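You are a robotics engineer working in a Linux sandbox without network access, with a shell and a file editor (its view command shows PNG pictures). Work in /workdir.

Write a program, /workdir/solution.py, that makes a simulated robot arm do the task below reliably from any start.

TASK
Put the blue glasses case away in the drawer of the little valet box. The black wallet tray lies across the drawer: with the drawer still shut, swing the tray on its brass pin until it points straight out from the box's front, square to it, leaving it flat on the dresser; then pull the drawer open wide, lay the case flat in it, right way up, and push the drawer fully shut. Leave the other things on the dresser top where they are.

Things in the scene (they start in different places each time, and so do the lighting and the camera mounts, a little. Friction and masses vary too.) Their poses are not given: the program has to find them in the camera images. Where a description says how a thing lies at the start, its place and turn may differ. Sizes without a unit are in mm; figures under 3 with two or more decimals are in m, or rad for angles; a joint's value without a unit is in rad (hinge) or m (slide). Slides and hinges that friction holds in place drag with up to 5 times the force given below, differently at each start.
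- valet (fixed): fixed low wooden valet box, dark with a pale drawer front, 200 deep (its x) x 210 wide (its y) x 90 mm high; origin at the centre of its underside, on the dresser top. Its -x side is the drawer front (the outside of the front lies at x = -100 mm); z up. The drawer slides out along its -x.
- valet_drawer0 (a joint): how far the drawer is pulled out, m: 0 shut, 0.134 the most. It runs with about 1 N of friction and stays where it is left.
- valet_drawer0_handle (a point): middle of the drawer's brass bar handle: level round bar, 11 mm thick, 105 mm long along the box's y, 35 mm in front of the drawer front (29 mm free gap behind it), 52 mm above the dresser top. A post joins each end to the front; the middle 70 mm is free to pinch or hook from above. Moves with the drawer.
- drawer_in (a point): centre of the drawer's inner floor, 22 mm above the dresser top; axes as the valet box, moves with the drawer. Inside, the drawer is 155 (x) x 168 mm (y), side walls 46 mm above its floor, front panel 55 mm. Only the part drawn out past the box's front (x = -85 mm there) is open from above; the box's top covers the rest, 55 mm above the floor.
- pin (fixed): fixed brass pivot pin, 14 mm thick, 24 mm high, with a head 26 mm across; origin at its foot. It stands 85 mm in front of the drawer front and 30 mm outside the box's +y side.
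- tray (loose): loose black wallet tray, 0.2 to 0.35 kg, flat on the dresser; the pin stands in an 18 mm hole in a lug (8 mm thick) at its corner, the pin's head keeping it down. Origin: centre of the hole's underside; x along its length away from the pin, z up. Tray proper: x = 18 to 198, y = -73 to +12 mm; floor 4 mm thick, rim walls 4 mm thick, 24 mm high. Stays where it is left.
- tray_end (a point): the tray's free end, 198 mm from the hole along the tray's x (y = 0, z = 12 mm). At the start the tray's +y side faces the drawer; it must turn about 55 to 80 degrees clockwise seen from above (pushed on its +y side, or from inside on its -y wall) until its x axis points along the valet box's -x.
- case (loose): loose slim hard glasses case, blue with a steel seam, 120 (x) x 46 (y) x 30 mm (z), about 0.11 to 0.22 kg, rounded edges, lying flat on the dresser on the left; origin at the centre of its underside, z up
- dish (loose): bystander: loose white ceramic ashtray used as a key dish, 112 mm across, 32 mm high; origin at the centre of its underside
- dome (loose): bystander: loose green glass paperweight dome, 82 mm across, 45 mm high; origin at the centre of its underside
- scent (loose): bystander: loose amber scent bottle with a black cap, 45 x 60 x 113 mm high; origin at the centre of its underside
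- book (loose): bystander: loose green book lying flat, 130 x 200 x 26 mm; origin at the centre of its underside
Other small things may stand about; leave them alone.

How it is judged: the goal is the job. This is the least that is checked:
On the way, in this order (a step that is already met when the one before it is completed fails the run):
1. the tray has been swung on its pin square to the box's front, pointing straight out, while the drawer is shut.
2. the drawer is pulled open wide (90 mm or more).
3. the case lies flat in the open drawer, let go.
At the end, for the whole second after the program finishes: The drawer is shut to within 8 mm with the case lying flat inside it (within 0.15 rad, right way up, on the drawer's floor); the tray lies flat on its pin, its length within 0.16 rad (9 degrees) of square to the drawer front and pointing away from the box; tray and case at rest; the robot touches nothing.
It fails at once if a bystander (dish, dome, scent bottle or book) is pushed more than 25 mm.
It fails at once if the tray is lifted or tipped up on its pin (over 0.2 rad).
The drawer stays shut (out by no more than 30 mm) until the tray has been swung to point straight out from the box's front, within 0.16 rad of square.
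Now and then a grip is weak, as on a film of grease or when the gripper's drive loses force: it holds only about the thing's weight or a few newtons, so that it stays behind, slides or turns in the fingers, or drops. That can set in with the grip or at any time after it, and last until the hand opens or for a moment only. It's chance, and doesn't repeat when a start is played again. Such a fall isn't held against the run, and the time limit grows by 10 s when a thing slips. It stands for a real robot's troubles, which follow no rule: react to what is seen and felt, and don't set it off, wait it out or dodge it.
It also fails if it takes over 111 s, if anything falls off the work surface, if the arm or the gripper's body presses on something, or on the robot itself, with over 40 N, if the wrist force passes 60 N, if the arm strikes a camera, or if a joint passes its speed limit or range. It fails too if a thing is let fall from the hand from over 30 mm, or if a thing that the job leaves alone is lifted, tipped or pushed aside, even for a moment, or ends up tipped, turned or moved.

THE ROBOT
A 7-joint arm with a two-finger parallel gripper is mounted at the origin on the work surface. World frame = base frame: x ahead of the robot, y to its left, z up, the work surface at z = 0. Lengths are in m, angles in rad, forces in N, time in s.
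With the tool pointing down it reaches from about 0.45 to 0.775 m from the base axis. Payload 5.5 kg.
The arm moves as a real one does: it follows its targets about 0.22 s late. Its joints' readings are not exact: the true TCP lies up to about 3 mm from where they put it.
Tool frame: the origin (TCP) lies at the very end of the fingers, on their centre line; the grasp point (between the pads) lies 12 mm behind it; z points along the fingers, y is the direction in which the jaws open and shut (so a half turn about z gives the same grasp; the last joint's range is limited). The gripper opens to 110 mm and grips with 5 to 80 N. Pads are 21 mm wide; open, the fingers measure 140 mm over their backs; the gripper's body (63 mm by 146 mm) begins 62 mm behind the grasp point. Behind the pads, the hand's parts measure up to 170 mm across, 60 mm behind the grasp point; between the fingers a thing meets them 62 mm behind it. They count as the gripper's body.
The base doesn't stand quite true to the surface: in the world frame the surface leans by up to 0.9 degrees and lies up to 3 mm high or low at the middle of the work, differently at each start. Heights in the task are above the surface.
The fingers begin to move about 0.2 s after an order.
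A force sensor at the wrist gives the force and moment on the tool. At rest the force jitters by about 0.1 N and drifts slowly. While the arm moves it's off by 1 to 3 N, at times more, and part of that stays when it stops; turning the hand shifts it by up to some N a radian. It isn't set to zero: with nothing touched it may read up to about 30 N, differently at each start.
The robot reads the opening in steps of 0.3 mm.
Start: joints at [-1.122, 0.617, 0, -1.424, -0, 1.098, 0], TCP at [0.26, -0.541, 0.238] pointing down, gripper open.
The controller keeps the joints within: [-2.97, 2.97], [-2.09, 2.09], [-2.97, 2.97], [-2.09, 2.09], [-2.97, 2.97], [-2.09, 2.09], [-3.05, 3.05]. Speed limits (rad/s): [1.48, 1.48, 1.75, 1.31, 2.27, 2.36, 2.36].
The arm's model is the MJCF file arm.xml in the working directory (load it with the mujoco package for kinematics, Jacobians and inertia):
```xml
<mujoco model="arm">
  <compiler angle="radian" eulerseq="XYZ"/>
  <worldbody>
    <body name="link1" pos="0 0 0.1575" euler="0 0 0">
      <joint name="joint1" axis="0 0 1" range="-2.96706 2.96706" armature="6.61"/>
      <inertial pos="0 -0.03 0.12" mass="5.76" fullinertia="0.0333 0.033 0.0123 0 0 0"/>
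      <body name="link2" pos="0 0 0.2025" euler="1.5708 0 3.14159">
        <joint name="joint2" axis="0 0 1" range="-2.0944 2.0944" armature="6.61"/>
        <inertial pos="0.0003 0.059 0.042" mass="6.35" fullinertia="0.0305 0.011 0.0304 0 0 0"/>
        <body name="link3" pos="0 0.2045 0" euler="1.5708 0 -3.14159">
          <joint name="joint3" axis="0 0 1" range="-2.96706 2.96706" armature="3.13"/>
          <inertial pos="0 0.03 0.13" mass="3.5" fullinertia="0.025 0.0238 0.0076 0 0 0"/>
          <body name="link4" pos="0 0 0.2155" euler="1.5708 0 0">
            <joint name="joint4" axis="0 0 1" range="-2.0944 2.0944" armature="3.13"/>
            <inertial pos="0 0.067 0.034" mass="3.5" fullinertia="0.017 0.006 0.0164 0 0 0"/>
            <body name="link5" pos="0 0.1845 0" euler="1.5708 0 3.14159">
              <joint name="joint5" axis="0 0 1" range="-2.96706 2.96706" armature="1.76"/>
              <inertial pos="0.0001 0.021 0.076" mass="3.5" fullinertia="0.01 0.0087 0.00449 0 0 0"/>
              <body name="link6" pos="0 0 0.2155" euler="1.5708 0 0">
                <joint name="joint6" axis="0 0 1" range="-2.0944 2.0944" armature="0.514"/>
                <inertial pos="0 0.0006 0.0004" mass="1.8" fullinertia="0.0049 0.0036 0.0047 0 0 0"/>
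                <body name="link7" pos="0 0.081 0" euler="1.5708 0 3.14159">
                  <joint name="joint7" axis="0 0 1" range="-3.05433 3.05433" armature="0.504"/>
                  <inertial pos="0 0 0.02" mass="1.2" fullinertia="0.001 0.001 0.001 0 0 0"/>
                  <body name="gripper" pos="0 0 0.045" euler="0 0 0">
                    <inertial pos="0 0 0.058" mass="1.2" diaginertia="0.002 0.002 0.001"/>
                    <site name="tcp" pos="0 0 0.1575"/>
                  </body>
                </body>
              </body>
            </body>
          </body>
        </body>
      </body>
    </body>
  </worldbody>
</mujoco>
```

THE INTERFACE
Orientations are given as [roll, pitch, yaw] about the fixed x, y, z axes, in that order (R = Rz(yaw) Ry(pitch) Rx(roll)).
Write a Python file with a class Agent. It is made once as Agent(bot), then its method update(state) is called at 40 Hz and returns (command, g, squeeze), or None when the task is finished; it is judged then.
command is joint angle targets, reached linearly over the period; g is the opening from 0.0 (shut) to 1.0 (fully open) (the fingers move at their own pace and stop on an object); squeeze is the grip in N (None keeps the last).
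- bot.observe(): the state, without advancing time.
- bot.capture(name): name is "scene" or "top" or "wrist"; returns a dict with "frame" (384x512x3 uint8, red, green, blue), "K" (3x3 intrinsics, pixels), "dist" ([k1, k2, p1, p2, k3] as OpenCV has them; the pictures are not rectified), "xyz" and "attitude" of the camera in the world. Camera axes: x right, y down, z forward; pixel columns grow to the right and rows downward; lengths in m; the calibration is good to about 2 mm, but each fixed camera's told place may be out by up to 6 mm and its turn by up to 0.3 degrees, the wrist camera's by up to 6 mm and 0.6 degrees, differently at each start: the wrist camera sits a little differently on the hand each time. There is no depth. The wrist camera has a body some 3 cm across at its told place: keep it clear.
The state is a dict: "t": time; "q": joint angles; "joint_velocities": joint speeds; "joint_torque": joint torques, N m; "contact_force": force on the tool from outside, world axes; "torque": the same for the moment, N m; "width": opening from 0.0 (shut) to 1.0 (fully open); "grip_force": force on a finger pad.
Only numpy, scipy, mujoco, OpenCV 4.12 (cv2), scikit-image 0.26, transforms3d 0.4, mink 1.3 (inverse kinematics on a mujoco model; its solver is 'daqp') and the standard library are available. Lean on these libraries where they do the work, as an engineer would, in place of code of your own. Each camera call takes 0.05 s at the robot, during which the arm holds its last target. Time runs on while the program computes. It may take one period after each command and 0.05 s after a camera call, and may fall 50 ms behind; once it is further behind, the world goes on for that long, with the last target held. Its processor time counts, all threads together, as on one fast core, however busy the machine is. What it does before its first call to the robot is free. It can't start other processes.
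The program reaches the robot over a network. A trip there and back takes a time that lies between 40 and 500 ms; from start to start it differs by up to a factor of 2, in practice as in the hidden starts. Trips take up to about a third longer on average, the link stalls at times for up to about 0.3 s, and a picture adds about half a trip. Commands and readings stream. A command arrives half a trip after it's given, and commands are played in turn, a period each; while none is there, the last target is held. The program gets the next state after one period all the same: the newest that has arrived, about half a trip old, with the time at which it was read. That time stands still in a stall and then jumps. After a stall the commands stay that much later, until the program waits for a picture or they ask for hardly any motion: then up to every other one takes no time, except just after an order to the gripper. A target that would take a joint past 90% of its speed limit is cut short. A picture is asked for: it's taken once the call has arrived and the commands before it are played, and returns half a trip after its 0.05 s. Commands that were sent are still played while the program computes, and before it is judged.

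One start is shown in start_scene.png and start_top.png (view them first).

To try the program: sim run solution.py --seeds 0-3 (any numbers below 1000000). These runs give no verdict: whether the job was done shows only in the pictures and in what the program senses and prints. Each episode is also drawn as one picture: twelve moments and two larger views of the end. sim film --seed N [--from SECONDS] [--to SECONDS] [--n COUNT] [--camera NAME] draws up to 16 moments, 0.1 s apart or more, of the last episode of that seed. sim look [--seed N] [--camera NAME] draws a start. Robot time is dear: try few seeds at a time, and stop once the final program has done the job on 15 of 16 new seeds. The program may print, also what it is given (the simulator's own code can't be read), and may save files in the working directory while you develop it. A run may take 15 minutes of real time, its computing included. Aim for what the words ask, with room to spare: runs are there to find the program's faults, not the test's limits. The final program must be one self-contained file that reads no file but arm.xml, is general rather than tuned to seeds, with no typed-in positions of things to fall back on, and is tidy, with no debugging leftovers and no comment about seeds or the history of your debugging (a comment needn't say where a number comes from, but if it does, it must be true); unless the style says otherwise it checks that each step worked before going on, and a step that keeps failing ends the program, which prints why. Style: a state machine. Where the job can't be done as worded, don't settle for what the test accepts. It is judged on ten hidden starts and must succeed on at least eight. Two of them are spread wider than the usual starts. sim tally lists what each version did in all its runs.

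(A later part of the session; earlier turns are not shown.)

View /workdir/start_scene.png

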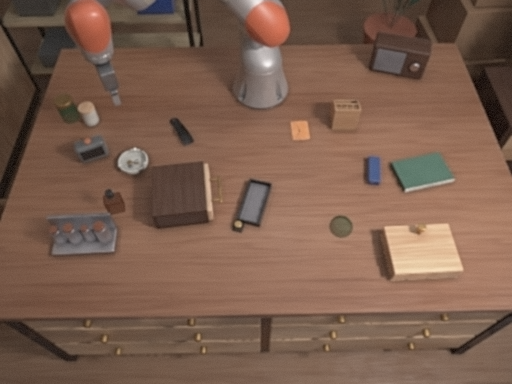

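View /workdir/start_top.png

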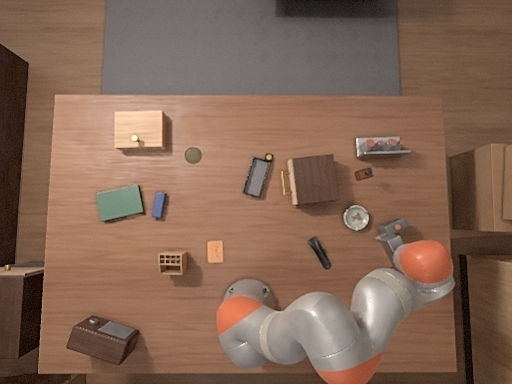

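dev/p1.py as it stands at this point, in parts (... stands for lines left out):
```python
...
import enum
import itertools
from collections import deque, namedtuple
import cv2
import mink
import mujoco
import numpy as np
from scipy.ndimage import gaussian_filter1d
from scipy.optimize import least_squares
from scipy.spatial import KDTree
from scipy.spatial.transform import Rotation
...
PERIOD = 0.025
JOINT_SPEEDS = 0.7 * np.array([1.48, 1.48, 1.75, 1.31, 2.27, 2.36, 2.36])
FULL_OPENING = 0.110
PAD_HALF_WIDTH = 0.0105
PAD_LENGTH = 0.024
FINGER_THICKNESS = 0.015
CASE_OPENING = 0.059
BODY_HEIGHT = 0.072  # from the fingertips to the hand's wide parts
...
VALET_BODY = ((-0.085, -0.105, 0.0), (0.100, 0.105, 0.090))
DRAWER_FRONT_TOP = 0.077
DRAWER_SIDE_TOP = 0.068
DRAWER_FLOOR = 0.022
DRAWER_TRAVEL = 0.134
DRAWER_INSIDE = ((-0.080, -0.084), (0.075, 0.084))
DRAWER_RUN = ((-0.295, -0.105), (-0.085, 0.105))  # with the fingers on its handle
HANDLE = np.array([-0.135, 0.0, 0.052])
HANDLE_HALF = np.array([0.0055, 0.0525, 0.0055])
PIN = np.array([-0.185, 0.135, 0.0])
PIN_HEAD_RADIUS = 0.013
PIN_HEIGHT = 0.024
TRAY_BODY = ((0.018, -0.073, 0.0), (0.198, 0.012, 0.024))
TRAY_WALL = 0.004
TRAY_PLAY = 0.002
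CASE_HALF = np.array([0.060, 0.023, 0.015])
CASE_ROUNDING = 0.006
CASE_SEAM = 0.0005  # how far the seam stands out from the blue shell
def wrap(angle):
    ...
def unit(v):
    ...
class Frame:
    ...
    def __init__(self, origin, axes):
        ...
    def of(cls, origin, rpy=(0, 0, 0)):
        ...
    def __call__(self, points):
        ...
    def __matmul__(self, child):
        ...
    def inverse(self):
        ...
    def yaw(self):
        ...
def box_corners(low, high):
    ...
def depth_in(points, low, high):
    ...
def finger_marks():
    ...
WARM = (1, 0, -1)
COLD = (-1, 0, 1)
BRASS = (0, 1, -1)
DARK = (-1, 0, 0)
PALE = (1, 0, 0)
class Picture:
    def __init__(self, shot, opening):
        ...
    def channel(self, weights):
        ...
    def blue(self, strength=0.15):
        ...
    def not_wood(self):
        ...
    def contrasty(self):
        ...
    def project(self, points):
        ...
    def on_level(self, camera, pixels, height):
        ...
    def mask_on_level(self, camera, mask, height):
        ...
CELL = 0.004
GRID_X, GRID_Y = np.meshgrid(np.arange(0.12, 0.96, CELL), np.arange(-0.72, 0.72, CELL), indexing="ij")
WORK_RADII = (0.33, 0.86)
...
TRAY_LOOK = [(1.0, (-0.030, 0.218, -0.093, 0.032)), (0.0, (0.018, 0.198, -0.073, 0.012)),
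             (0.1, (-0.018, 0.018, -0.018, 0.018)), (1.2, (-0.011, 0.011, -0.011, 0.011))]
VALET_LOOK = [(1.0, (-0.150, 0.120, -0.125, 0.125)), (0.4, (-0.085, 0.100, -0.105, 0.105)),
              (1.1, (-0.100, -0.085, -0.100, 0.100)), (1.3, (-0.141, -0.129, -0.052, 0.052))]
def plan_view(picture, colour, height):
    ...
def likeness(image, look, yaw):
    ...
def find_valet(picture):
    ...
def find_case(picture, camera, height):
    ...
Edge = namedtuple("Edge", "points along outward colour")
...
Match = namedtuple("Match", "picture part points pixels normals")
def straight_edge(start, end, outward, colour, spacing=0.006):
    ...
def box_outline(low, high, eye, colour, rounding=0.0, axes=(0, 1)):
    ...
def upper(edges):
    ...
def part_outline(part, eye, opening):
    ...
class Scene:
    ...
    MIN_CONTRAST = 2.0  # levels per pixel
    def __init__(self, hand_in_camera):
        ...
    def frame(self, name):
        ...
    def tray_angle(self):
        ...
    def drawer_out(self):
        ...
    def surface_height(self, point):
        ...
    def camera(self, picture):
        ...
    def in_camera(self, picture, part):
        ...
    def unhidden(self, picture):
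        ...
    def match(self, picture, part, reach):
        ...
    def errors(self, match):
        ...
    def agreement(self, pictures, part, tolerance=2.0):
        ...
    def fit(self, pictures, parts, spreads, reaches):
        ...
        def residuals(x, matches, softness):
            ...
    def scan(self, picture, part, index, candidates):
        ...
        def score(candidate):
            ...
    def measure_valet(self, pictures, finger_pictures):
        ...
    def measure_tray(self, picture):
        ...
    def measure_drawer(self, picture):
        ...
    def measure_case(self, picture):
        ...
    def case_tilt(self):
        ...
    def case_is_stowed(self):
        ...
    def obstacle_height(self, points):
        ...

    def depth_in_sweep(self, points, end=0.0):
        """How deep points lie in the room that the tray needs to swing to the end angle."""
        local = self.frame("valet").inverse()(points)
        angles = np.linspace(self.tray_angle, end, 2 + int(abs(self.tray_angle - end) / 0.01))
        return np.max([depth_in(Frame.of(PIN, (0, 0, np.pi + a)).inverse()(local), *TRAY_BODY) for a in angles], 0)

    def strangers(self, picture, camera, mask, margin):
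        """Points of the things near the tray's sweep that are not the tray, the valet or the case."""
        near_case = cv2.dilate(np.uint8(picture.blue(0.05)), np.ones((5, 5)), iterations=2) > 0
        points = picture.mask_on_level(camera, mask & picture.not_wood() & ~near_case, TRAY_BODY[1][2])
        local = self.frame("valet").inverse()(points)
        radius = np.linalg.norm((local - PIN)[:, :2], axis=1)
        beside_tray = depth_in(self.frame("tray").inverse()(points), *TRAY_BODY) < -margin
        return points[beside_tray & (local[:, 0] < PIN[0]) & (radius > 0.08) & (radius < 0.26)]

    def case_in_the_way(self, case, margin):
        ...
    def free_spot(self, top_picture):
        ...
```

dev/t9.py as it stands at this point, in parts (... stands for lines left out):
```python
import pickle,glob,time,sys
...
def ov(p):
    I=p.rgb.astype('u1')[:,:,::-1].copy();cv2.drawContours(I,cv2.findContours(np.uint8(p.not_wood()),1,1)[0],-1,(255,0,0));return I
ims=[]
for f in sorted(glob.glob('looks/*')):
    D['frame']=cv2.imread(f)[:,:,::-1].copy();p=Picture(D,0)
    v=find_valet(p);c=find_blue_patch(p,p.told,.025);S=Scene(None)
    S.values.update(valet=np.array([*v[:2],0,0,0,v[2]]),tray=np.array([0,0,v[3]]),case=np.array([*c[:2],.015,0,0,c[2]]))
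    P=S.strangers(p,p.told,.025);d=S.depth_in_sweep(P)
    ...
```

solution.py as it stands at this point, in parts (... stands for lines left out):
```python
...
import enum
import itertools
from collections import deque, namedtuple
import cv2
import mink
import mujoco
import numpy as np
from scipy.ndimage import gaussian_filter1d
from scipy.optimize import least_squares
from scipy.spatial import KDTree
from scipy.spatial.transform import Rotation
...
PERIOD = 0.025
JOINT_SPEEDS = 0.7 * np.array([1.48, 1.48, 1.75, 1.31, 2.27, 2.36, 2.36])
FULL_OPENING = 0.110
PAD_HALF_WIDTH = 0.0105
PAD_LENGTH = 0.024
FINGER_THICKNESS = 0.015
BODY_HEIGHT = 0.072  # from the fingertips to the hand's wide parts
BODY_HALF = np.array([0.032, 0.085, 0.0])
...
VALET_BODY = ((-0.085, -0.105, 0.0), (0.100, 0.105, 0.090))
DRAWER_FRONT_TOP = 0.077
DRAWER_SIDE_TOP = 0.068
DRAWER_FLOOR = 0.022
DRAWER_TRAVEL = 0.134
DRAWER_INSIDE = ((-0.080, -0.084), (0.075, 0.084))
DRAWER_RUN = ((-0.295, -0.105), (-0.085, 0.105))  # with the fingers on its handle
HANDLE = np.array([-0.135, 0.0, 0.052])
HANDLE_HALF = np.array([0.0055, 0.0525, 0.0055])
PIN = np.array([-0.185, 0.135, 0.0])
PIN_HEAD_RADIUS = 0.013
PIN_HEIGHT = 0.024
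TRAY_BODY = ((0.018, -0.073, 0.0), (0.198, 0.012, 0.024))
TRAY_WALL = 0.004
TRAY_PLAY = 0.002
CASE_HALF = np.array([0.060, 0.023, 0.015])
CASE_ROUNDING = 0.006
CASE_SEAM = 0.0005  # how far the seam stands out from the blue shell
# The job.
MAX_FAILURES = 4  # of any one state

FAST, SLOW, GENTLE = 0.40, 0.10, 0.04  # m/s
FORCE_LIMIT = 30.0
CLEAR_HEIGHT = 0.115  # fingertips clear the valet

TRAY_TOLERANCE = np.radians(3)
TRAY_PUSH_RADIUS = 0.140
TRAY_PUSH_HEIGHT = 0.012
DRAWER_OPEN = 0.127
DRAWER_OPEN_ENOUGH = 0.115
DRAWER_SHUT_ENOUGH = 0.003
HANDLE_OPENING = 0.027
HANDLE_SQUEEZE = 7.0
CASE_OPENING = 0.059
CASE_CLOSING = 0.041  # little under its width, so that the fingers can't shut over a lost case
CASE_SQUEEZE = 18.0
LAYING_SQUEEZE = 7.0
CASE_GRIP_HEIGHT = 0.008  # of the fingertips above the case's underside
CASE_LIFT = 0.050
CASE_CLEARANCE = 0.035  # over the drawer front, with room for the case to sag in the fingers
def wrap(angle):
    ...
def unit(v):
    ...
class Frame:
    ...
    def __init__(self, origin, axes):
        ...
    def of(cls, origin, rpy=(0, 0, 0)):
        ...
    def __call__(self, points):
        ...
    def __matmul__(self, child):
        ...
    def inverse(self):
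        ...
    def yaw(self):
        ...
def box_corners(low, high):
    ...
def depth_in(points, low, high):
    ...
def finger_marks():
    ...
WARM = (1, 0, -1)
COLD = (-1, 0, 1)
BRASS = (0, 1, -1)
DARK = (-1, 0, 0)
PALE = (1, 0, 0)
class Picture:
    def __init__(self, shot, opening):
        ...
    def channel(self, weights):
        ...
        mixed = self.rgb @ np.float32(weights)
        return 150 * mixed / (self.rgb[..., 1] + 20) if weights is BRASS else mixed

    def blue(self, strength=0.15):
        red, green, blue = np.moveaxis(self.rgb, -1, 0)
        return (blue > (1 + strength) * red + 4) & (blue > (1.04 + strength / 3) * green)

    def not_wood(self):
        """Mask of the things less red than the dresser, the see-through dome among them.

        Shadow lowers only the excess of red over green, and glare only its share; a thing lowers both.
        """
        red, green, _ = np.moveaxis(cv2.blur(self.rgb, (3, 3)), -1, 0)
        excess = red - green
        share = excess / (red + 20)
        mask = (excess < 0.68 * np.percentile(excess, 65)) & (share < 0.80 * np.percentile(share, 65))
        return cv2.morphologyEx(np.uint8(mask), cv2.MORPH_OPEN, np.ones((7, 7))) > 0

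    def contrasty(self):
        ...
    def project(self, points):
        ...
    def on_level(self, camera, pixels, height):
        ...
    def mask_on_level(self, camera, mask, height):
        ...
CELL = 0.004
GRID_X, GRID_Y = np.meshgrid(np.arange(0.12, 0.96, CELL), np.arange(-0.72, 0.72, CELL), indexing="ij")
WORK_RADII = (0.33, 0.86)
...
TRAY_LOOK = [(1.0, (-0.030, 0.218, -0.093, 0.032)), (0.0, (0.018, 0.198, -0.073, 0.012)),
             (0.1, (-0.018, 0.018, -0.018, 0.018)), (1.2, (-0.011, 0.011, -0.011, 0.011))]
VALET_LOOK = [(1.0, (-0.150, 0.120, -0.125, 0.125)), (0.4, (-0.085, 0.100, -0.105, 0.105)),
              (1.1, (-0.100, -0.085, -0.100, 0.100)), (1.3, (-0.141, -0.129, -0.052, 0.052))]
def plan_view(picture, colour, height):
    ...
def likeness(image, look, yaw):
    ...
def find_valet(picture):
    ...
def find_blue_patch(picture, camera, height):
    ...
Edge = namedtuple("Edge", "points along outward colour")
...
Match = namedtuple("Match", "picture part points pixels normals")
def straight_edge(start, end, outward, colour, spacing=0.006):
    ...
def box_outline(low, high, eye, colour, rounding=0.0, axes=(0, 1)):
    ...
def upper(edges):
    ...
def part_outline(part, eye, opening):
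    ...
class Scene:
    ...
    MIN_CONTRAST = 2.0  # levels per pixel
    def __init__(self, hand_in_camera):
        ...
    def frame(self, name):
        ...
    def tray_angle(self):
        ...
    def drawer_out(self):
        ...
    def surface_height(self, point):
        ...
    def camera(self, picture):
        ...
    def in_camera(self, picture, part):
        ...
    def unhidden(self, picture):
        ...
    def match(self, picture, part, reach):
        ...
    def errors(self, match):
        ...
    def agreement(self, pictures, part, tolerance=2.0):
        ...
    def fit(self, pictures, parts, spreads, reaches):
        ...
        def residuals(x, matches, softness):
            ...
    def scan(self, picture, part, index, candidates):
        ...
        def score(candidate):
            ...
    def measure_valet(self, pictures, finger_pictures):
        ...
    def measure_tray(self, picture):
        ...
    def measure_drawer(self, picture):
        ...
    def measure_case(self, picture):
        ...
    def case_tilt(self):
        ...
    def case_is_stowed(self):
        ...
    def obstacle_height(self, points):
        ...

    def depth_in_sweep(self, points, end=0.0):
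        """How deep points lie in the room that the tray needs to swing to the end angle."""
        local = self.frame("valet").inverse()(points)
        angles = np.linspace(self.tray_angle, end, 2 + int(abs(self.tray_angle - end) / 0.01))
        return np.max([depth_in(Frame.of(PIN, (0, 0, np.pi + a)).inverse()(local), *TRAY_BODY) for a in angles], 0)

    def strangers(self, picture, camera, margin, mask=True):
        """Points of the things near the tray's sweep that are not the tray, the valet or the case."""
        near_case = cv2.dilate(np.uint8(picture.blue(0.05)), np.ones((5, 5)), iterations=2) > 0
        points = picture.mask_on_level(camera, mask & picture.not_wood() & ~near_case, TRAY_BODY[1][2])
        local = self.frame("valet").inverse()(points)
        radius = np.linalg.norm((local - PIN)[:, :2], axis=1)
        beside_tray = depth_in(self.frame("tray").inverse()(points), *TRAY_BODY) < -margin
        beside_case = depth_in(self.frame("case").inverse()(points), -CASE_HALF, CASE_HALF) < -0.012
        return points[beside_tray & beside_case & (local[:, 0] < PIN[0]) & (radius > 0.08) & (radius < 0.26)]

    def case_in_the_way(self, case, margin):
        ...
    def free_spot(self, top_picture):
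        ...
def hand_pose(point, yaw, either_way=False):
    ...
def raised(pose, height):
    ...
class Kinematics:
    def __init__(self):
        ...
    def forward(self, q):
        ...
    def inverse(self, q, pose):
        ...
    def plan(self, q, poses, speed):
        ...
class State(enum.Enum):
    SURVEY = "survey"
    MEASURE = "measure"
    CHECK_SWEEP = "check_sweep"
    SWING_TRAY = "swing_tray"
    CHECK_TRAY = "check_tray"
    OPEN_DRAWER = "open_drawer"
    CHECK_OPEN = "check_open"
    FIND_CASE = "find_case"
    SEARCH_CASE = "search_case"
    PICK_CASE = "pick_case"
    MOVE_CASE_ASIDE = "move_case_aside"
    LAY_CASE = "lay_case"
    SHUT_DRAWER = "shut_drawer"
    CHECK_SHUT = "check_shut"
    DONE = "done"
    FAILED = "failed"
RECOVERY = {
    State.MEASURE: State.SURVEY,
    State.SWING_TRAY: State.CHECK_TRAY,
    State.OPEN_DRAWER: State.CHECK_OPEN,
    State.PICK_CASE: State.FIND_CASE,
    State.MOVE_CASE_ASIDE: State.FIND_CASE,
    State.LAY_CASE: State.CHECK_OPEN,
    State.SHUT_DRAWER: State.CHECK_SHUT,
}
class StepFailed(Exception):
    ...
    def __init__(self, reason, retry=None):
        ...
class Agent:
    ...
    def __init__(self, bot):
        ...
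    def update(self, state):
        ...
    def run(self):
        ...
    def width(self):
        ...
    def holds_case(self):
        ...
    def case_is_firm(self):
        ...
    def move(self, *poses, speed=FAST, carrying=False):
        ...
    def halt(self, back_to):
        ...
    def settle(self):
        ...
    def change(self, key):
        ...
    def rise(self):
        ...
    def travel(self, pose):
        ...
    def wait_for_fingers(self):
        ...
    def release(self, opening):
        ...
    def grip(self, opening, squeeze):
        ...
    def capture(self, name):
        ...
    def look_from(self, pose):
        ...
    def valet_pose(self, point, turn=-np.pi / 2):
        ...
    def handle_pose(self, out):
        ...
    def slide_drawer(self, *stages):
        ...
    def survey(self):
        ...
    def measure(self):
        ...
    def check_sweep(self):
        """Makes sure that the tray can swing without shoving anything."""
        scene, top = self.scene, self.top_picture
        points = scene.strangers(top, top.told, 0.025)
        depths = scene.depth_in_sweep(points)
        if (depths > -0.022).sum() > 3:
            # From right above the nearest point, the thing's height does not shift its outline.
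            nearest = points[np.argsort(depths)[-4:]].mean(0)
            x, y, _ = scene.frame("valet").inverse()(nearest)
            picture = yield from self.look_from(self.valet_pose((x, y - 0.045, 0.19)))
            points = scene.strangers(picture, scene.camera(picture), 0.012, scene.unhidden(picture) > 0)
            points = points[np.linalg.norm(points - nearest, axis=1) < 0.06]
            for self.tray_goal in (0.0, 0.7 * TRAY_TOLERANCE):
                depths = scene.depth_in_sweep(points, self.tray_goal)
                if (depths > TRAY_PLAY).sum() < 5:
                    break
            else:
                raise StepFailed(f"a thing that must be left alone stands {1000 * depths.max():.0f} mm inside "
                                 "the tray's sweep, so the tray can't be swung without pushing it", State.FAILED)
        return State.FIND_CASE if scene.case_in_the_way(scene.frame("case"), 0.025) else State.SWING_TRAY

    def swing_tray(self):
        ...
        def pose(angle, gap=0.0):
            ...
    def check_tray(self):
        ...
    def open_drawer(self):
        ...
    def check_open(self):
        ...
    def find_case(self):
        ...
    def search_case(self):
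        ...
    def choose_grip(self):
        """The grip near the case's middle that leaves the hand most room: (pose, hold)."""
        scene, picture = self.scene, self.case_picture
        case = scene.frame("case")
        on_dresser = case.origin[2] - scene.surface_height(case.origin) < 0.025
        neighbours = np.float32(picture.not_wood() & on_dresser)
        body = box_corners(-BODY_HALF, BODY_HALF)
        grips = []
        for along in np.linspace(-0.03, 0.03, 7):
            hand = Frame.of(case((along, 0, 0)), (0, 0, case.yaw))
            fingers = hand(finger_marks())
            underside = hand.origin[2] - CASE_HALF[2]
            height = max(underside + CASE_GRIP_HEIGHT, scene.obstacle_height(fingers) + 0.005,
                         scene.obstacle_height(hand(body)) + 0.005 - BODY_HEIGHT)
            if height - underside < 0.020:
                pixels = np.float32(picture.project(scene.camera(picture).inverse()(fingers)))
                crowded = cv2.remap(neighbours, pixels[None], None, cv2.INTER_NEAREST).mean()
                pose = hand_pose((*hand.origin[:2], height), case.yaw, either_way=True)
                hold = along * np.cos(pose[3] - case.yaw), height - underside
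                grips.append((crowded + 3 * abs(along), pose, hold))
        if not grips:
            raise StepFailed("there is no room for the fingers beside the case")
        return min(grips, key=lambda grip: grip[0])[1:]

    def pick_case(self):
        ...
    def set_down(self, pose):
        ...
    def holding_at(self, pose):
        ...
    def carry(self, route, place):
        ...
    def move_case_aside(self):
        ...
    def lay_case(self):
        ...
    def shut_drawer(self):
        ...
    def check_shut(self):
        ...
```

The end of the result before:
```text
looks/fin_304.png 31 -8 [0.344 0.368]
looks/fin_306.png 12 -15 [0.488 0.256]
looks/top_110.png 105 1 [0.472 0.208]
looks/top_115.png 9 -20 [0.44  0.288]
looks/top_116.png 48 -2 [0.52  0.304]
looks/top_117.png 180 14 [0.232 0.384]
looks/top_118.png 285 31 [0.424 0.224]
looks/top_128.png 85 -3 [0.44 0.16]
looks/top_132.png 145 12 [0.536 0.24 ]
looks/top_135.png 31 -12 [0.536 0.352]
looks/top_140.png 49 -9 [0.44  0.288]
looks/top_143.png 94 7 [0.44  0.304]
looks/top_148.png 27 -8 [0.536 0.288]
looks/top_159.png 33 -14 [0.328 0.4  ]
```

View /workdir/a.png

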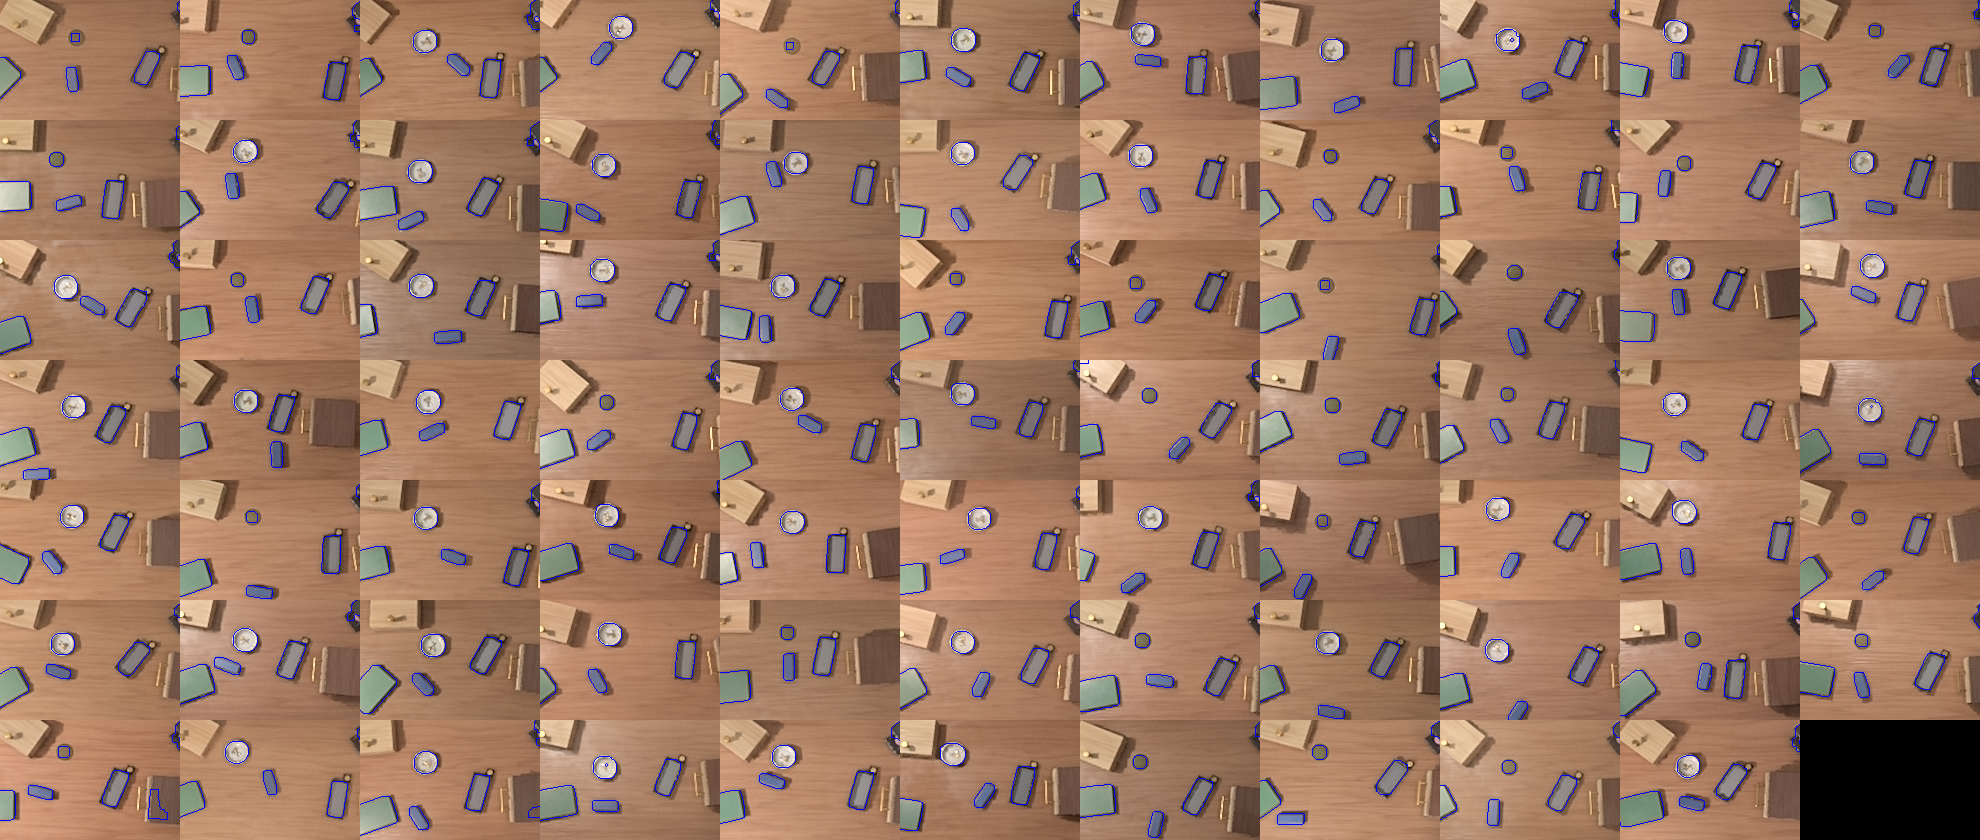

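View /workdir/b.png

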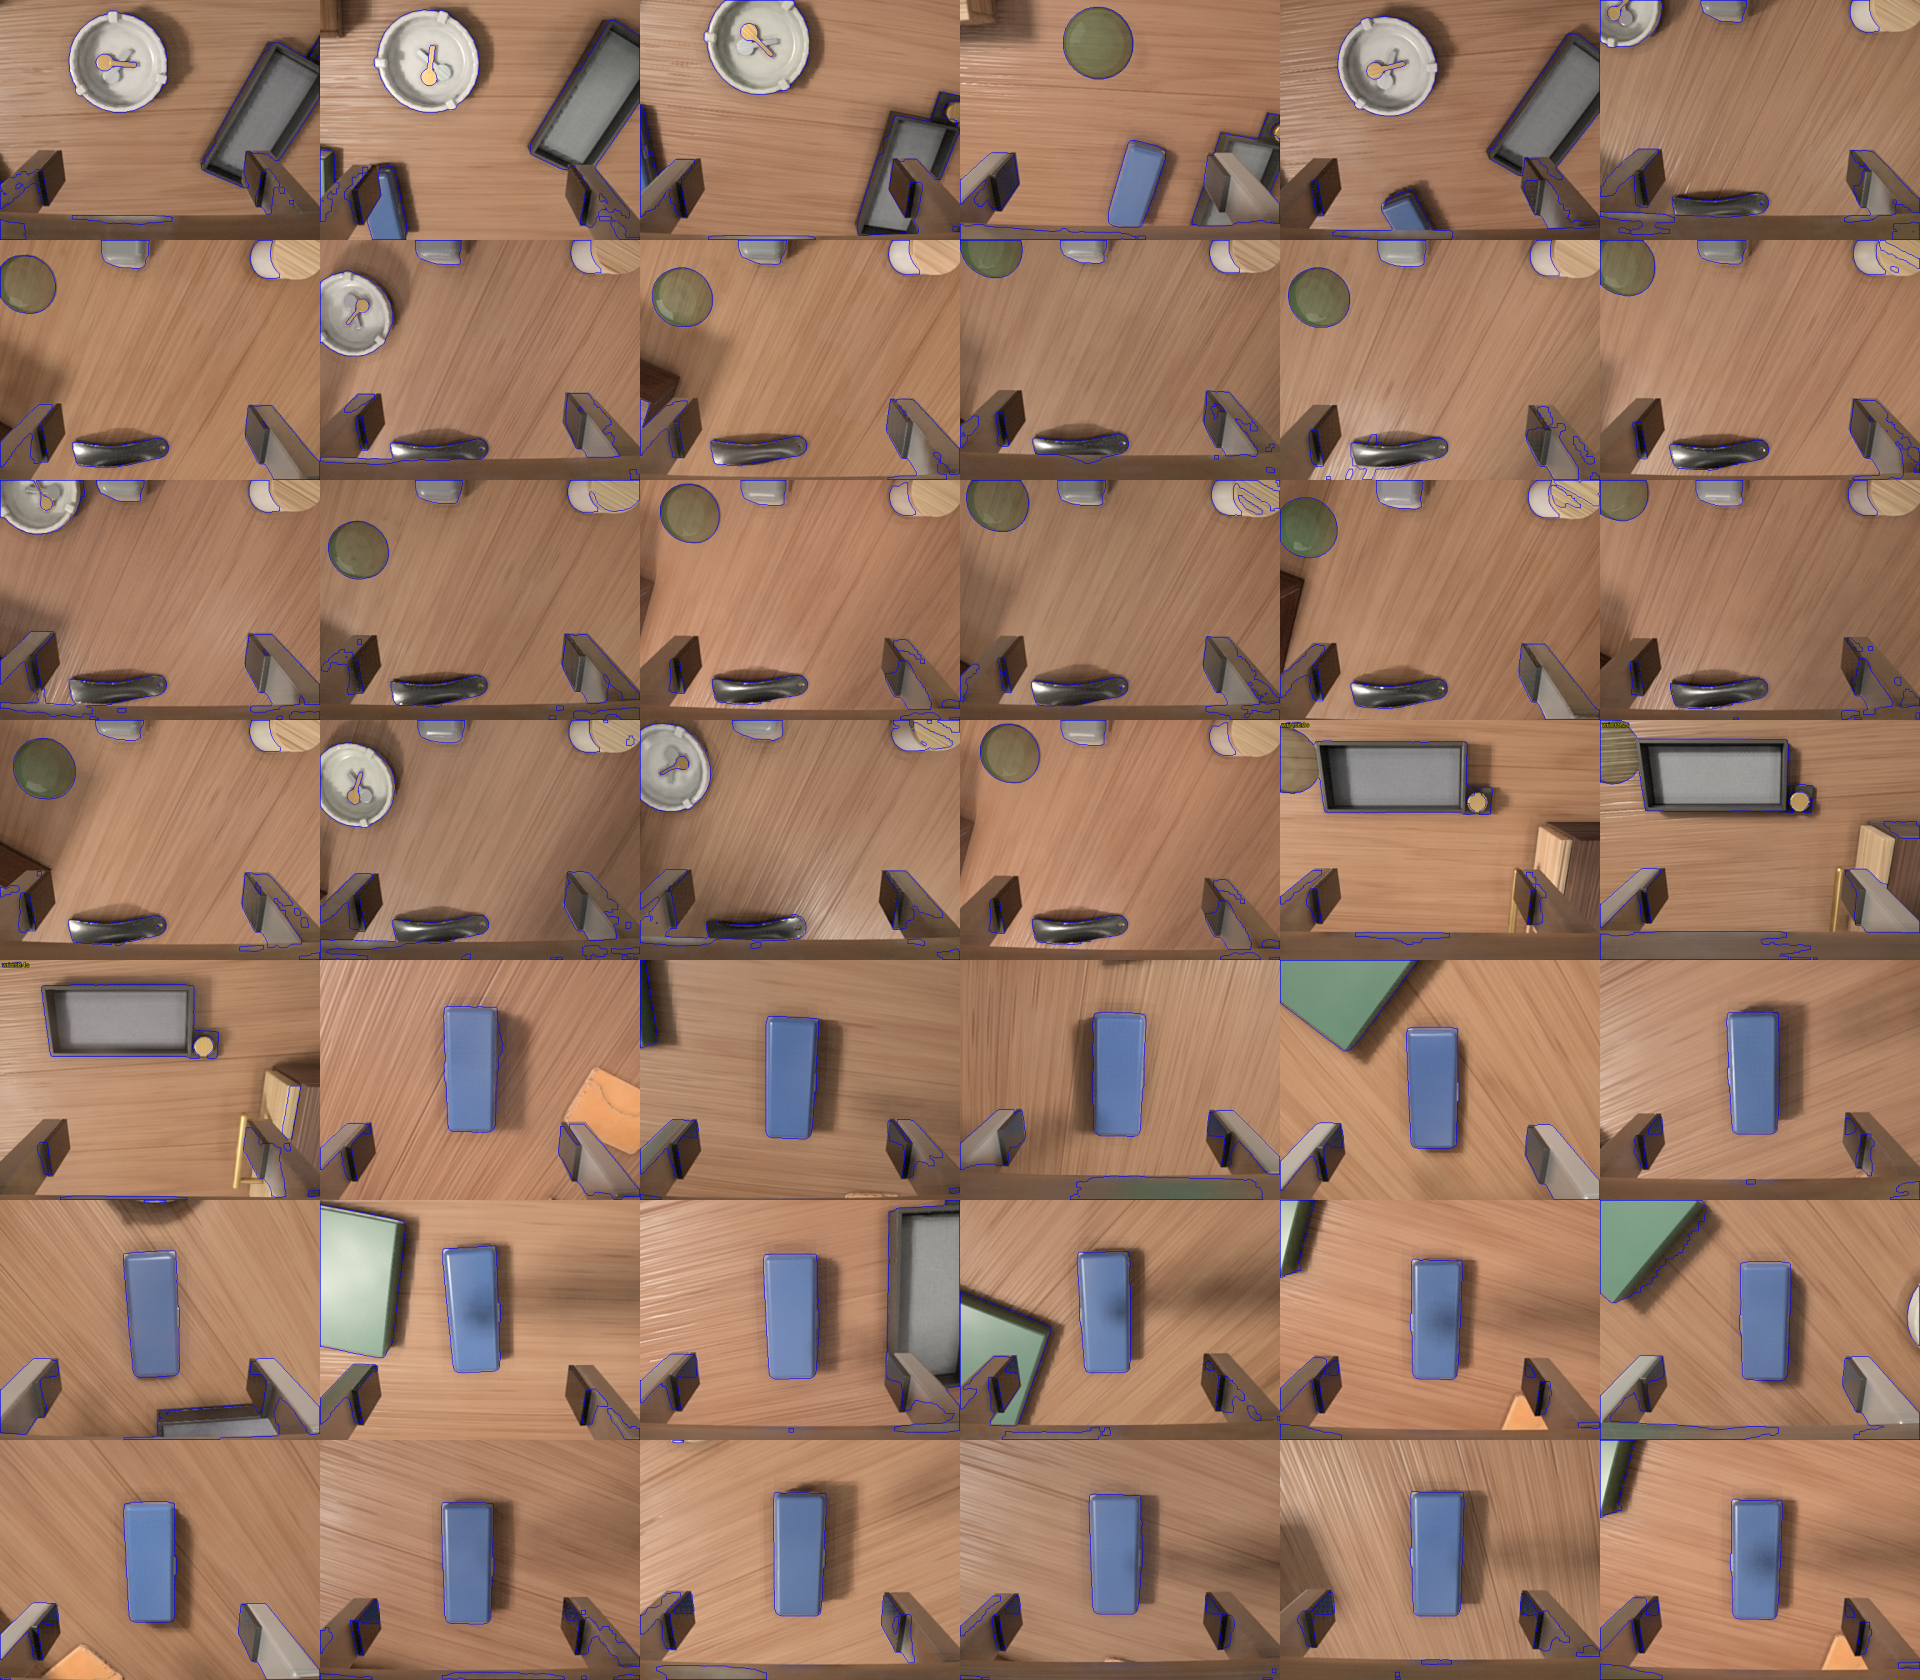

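```bash
cd /workdir; python - <<'E'
def rep(s,a,b):
    assert s.count(a)==1,a
    return s.replace(a,b)
s=open('solution.py').read()
s=rep(s,"def not_wood(self):","def not_wood(self, speck=3):")
s=rep(s,"a thing lowers both.\n","a thing lowers both.\n        Patches narrower than `speck` pixels are left out.\n")
s=rep(s,"np.ones((7, 7))) > 0","np.ones((speck, speck))) > 0")
s=rep(s,'''def strangers(self, picture, camera, margin, mask=True):
        """Points of the things near the tray's sweep that are not the tray, the valet or the case."""''','''def strangers(self, picture, camera, mask, margin):
        """The mask's points near the tray's sweep that are not on the tray, the valet or the case."""''')
s=rep(s,"mask & picture.not_wood() & ~near_case","mask & ~near_case")
s=rep(s,"(radius < 0.26)","(radius < 0.28)")
s=rep(s,"scene.strangers(top, top.told, 0.025)","scene.strangers(top, top.told, top.not_wood(), margin=0.025)")
s=rep(s,"(depths > -0.022).sum() > 3","(depths > -0.030).sum() > 3")
s=rep(s,'''            points = scene.strangers(picture, scene.camera(picture), 0.012, scene.unhidden(picture) > 0)
''','''            mask = picture.not_wood(speck=11) & (scene.unhidden(picture) > 0)
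            points = scene.strangers(picture, scene.camera(picture), mask, margin=0.012)
''')
s=rep(s,"(depths > TRAY_PLAY).sum() < 5","(depths > TRAY_PLAY + MASK_BLUR).sum() < 5")
s=rep(s,"TRAY_TOLERANCE = ","MASK_BLUR = 0.001  # how far a thing's mask spills over its outline in a wrist picture\nTRAY_TOLERANCE = ")
s=rep(s,"picture.not_wood() & on_dresser","picture.not_wood(speck=7) & on_dresser")
open('solution.py','w').write(s)
E
sed -i 's/S.strangers(p,p.told,.025)/S.strangers(p,p.told,p.not_wood(),.025)/; s/-.022/-.03/g' dev/t9.py; python dev/t9.py; sim run solution.py --seeds 5,128,143,304 | grep -vE "printed:|drawn"; sim tally | tail -1
```

```text
looks/fin_304.png 59 -8 [0.344 0.368]
looks/fin_306.png 35 -15 [0.488 0.256]
looks/top_110.png 157 4 [0.472 0.208]
looks/top_115.png 35 -20 [0.44  0.288]
looks/top_116.png 81 -2 [0.52  0.304]
looks/top_117.png 233 14 [0.232 0.384]
looks/top_118.png 348 34 [0.424 0.224]
looks/top_125.png 27 -18 [0.424 0.336]
looks/top_128.png 139 0 [0.44 0.16]
looks/top_132.png 196 12 [0.536 0.24 ]
looks/top_135.png 67 -8 [0.296 0.464]
looks/top_140.png 89 -9 [0.44  0.288]
looks/top_143.png 134 10 [0.44  0.304]
looks/top_148.png 56 -8 [0.536 0.288]
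looks/top_159.png 75 -11 [0.328 0.4  ]
seed 5: ran (12.1 s, 1.47 s of it while the program computed)
  peaks (forces smoothed over 0.04 s; joint_speed as a share of its limit): {'wrist_N': 3.07, 'joint_speed': 0.7}
    Giving up in check_sweep: a thing that must be left alone stands 12 mm inside the tray's sweep, so the tray can't be swung without pushing it
seed 128: ran (57.86 s, 1.52 s of it while the program computed)
  peaks (forces smoothed over 0.04 s; joint_speed as a share of its limit): {'wrist_N': 17.74, 'joint_speed': 0.7}
    Done: tray 0.2 degrees from square, drawer out by 0.4 mm.
seed 143: ran (10.99 s, 1.5 s of it while the program computed)
  peaks (forces smoothed over 0.04 s; joint_speed as a share of its limit): {'wrist_N': 3.07, 'joint_speed': 0.7}
    Giving up in check_sweep: a thing that must be left alone stands 20 mm inside the tray's sweep, so the tray can't be swung without pushing it
seed 304: ran (11.55 s, 1.42 s of it while the program computed)
  peaks (forces smoothed over 0.04 s; joint_speed as a share of its limit): {'wrist_N': 3.24, 'joint_speed': 0.69}
    Giving up in check_sweep: a thing that must be left alone stands 10 mm inside the tray's sweep, so the tray can't be swung without pushing it
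4 run
version 13, solution.py as it stands: 4 runs, on seeds 5,128,143,304; peak wrist force 18 N, highest fall 0 mm, largest shift of a thing to be left alone 0 mm
```

```bash
cd /workdir; python - <<'E'
import cv2,glob,numpy as np,os
cv2.imwrite('b.png',np.hstack([cv2.imread(max(glob.glob(f'pics/film_*_{s}.png'),key=os.path.getmtime))[675:,:600] for s in (143,304,128)]))
E
sim run solution.py --seeds 400-407 | grep -vE "printed:|drawn"; sim run solution.py --seeds 408-415 | grep -vE "printed:|drawn"; sim tally | tail -1
```

View /workdir/b.png

```text
seed 400: ran (72.03 s, 1.45 s of it while the program computed)
  peaks (forces smoothed over 0.04 s; joint_speed as a share of its limit): {'wrist_N': 19.61, 'joint_speed': 0.7}
    Done: tray 0.3 degrees from square, drawer out by 0.4 mm.
seed 401: ran (11.52 s, 1.59 s of it while the program computed)
  peaks (forces smoothed over 0.04 s; joint_speed as a share of its limit): {'wrist_N': 3.07, 'joint_speed': 0.7}
    Giving up in check_sweep: a thing that must be left alone stands 19 mm inside the tray's sweep, so the tray can't be swung without pushing it
seed 402: ran (55.1 s, 1.47 s of it while the program computed)
  peaks (forces smoothed over 0.04 s; joint_speed as a share of its limit): {'wrist_N': 19.22, 'joint_speed': 0.69}
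    Done: tray 0.3 degrees from square, drawer out by 0.5 mm.
seed 403: ran (58.46 s, 1.32 s of it while the program computed)
  peaks (forces smoothed over 0.04 s; joint_speed as a share of its limit): {'wrist_N': 18.37, 'joint_speed': 0.69}
    Done: tray 0.3 degrees from square, drawer out by 0.5 mm.
seed 404: ran (59.09 s, 1.62 s of it while the program computed)
  peaks (forces smoothed over 0.04 s; joint_speed as a share of its limit): {'wrist_N': 18.69, 'joint_speed': 0.7}
    Done: tray 0.3 degrees from square, drawer out by 0.3 mm.
seed 405: ran (62.1 s, 1.5 s of it while the program computed)
  peaks (forces smoothed over 0.04 s; joint_speed as a share of its limit): {'wrist_N': 14.14, 'joint_speed': 0.7}
    Done: tray 0.2 degrees from square, drawer out by 0.2 mm.
seed 406: ran (58.28 s, 1.5 s of it while the program computed)
  peaks (forces smoothed over 0.04 s; joint_speed as a share of its limit): {'wrist_N': 15.89, 'joint_speed': 0.7}
    Done: tray 0.3 degrees from square, drawer out by 0.1 mm.
seed 407: ran (57.34 s, 1.43 s of it while the program computed)
  peaks (forces smoothed over 0.04 s; joint_speed as a share of its limit): {'wrist_N': 17.89, 'joint_speed': 0.69}
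    Done: tray 0.3 degrees from square, drawer out by 0.4 mm.
8 run
seed 408: ran (57.52 s, 1.52 s of it while the program computed)
  peaks (forces smoothed over 0.04 s; joint_speed as a share of its limit): {'wrist_N': 18.01, 'joint_speed': 0.7}
    Done: tray 0.3 degrees from square, drawer out by 0.3 mm.
seed 409: ran (54.6 s, 1.57 s of it while the program computed)
  peaks (forces smoothed over 0.04 s; joint_speed as a share of its limit): {'wrist_N': 16.9, 'joint_speed': 0.7}
    Done: tray 0.2 degrees from square, drawer out by 0.2 mm.
seed 410: ran (66.38 s, 1.51 s of it while the program computed)
  peaks (forces smoothed over 0.04 s; joint_speed as a share of its limit): {'wrist_N': 15.41, 'joint_speed': 0.69}
    Recovering in pick_case: the case slipped out of the fingers
    Recovering in pick_case: the case slipped out of the fingers
    Done: tray 0.3 degrees from square, drawer out by 0.5 mm.
seed 411: ran (56.92 s, 1.6 s of it while the program computed)
  peaks (forces smoothed over 0.04 s; joint_speed as a share of its limit): {'wrist_N': 16.67, 'joint_speed': 0.7}
    Done: tray 0.2 degrees from square, drawer out by 0.5 mm.
seed 412: ran (55.63 s, 1.48 s of it while the program computed)
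  peaks (forces smoothed over 0.04 s; joint_speed as a share of its limit): {'wrist_N': 19.74, 'joint_speed': 0.7}
    Done: tray 0.3 degrees from square, drawer out by 0.3 mm.
seed 413: ran (58.66 s, 1.55 s of it while the program computed)
  peaks (forces smoothed over 0.04 s; joint_speed as a share of its limit): {'wrist_N': 18.08, 'joint_speed': 0.7}
    Done: tray 0.5 degrees from square, drawer out by 0.3 mm.
seed 414: ran (11.49 s, 1.34 s of it while the program computed)
  peaks (forces smoothed over 0.04 s; joint_speed as a share of its limit): {'wrist_N': 3.03, 'joint_speed': 0.7}
    Giving up in check_sweep: a thing that must be left alone stands 33 mm inside the tray's sweep, so the tray can't be swung without pushing it
seed 415: ran (57.29 s, 1.53 s of it while the program computed)
  peaks (forces smoothed over 0.04 s; joint_speed as a share of its limit): {'wrist_N': 20.32, 'joint_speed': 0.7}
    Done: tray 0.4 degrees from square, drawer out by 0.4 mm.
8 run
version 13, solution.py as it stands: 20 runs, on seeds 5,128,143,304,400-415; peak wrist force 20 N, highest fall 2 mm, largest shift of a thing to be left alone 0 mm
```

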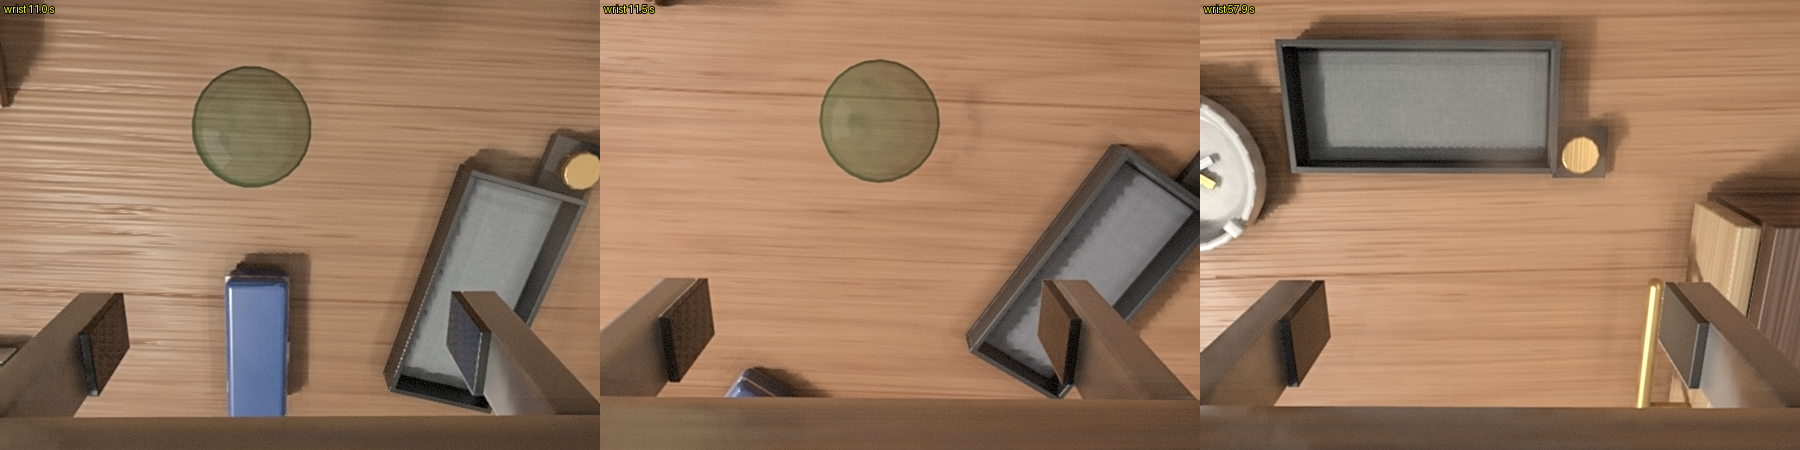

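```bash
cd /workdir; python - <<'E'
import cv2,glob,numpy as np
T=[]
for s in range(400,416):
    F=cv2.imread(glob.glob(f'pics/film_*_{s}.png')[0]);w=cv2.resize(F[675:,:600],(300,225),interpolation=cv2.INTER_AREA);cv2.putText(w,str(s),(5,220),0,.6,(255,255,255))
    T.append(np.hstack([w,F[450:675,300:600],F[450:675,900:1200]]))
cv2.imwrite('a.png',np.vstack([np.hstack(T[k:k+2]) for k in range(0,16,2)]))
E
grep -n "print(\|seed\|open(" solution.py; python -m pyflakes solution.py 2>&1 | head -3; wc -l solution.py
```

View /workdir/a.png

```text
708:                    print(f"Giving up in {state.value}: {failure}")
711:                    print(f"Recovering in {state.value}: {failure}")
714:            print(f"Done: tray {np.degrees(self.scene.tray_angle):.1f} degrees from square, "
915:    def check_open(self):
1062 solution.py
```

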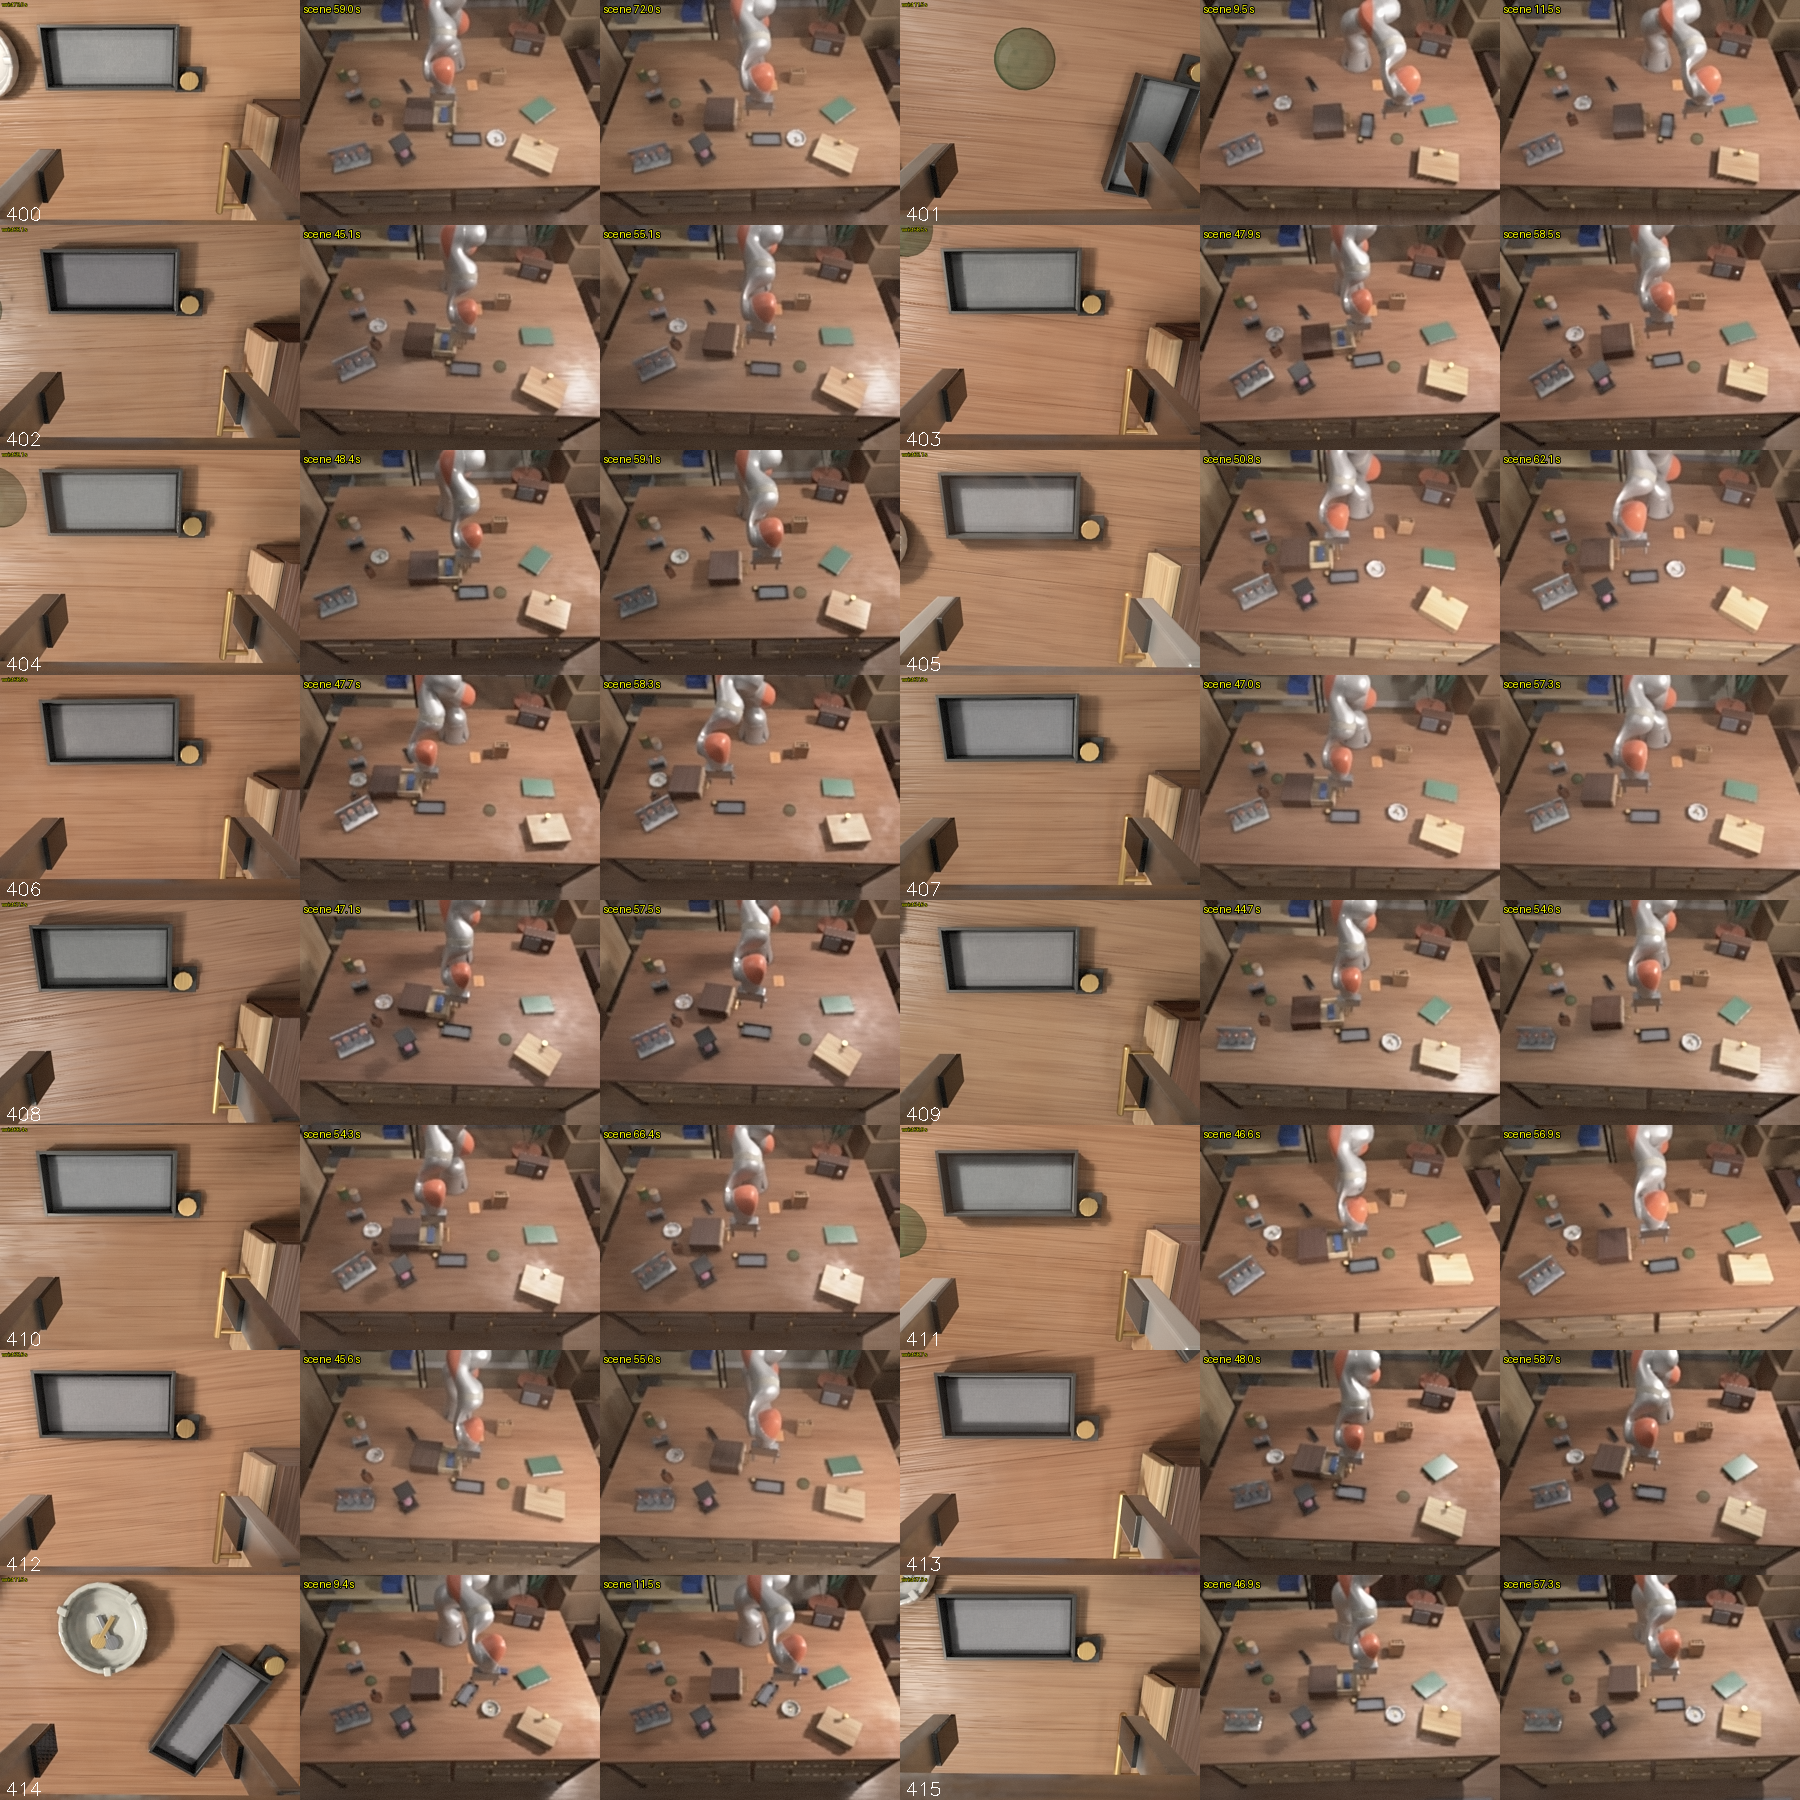

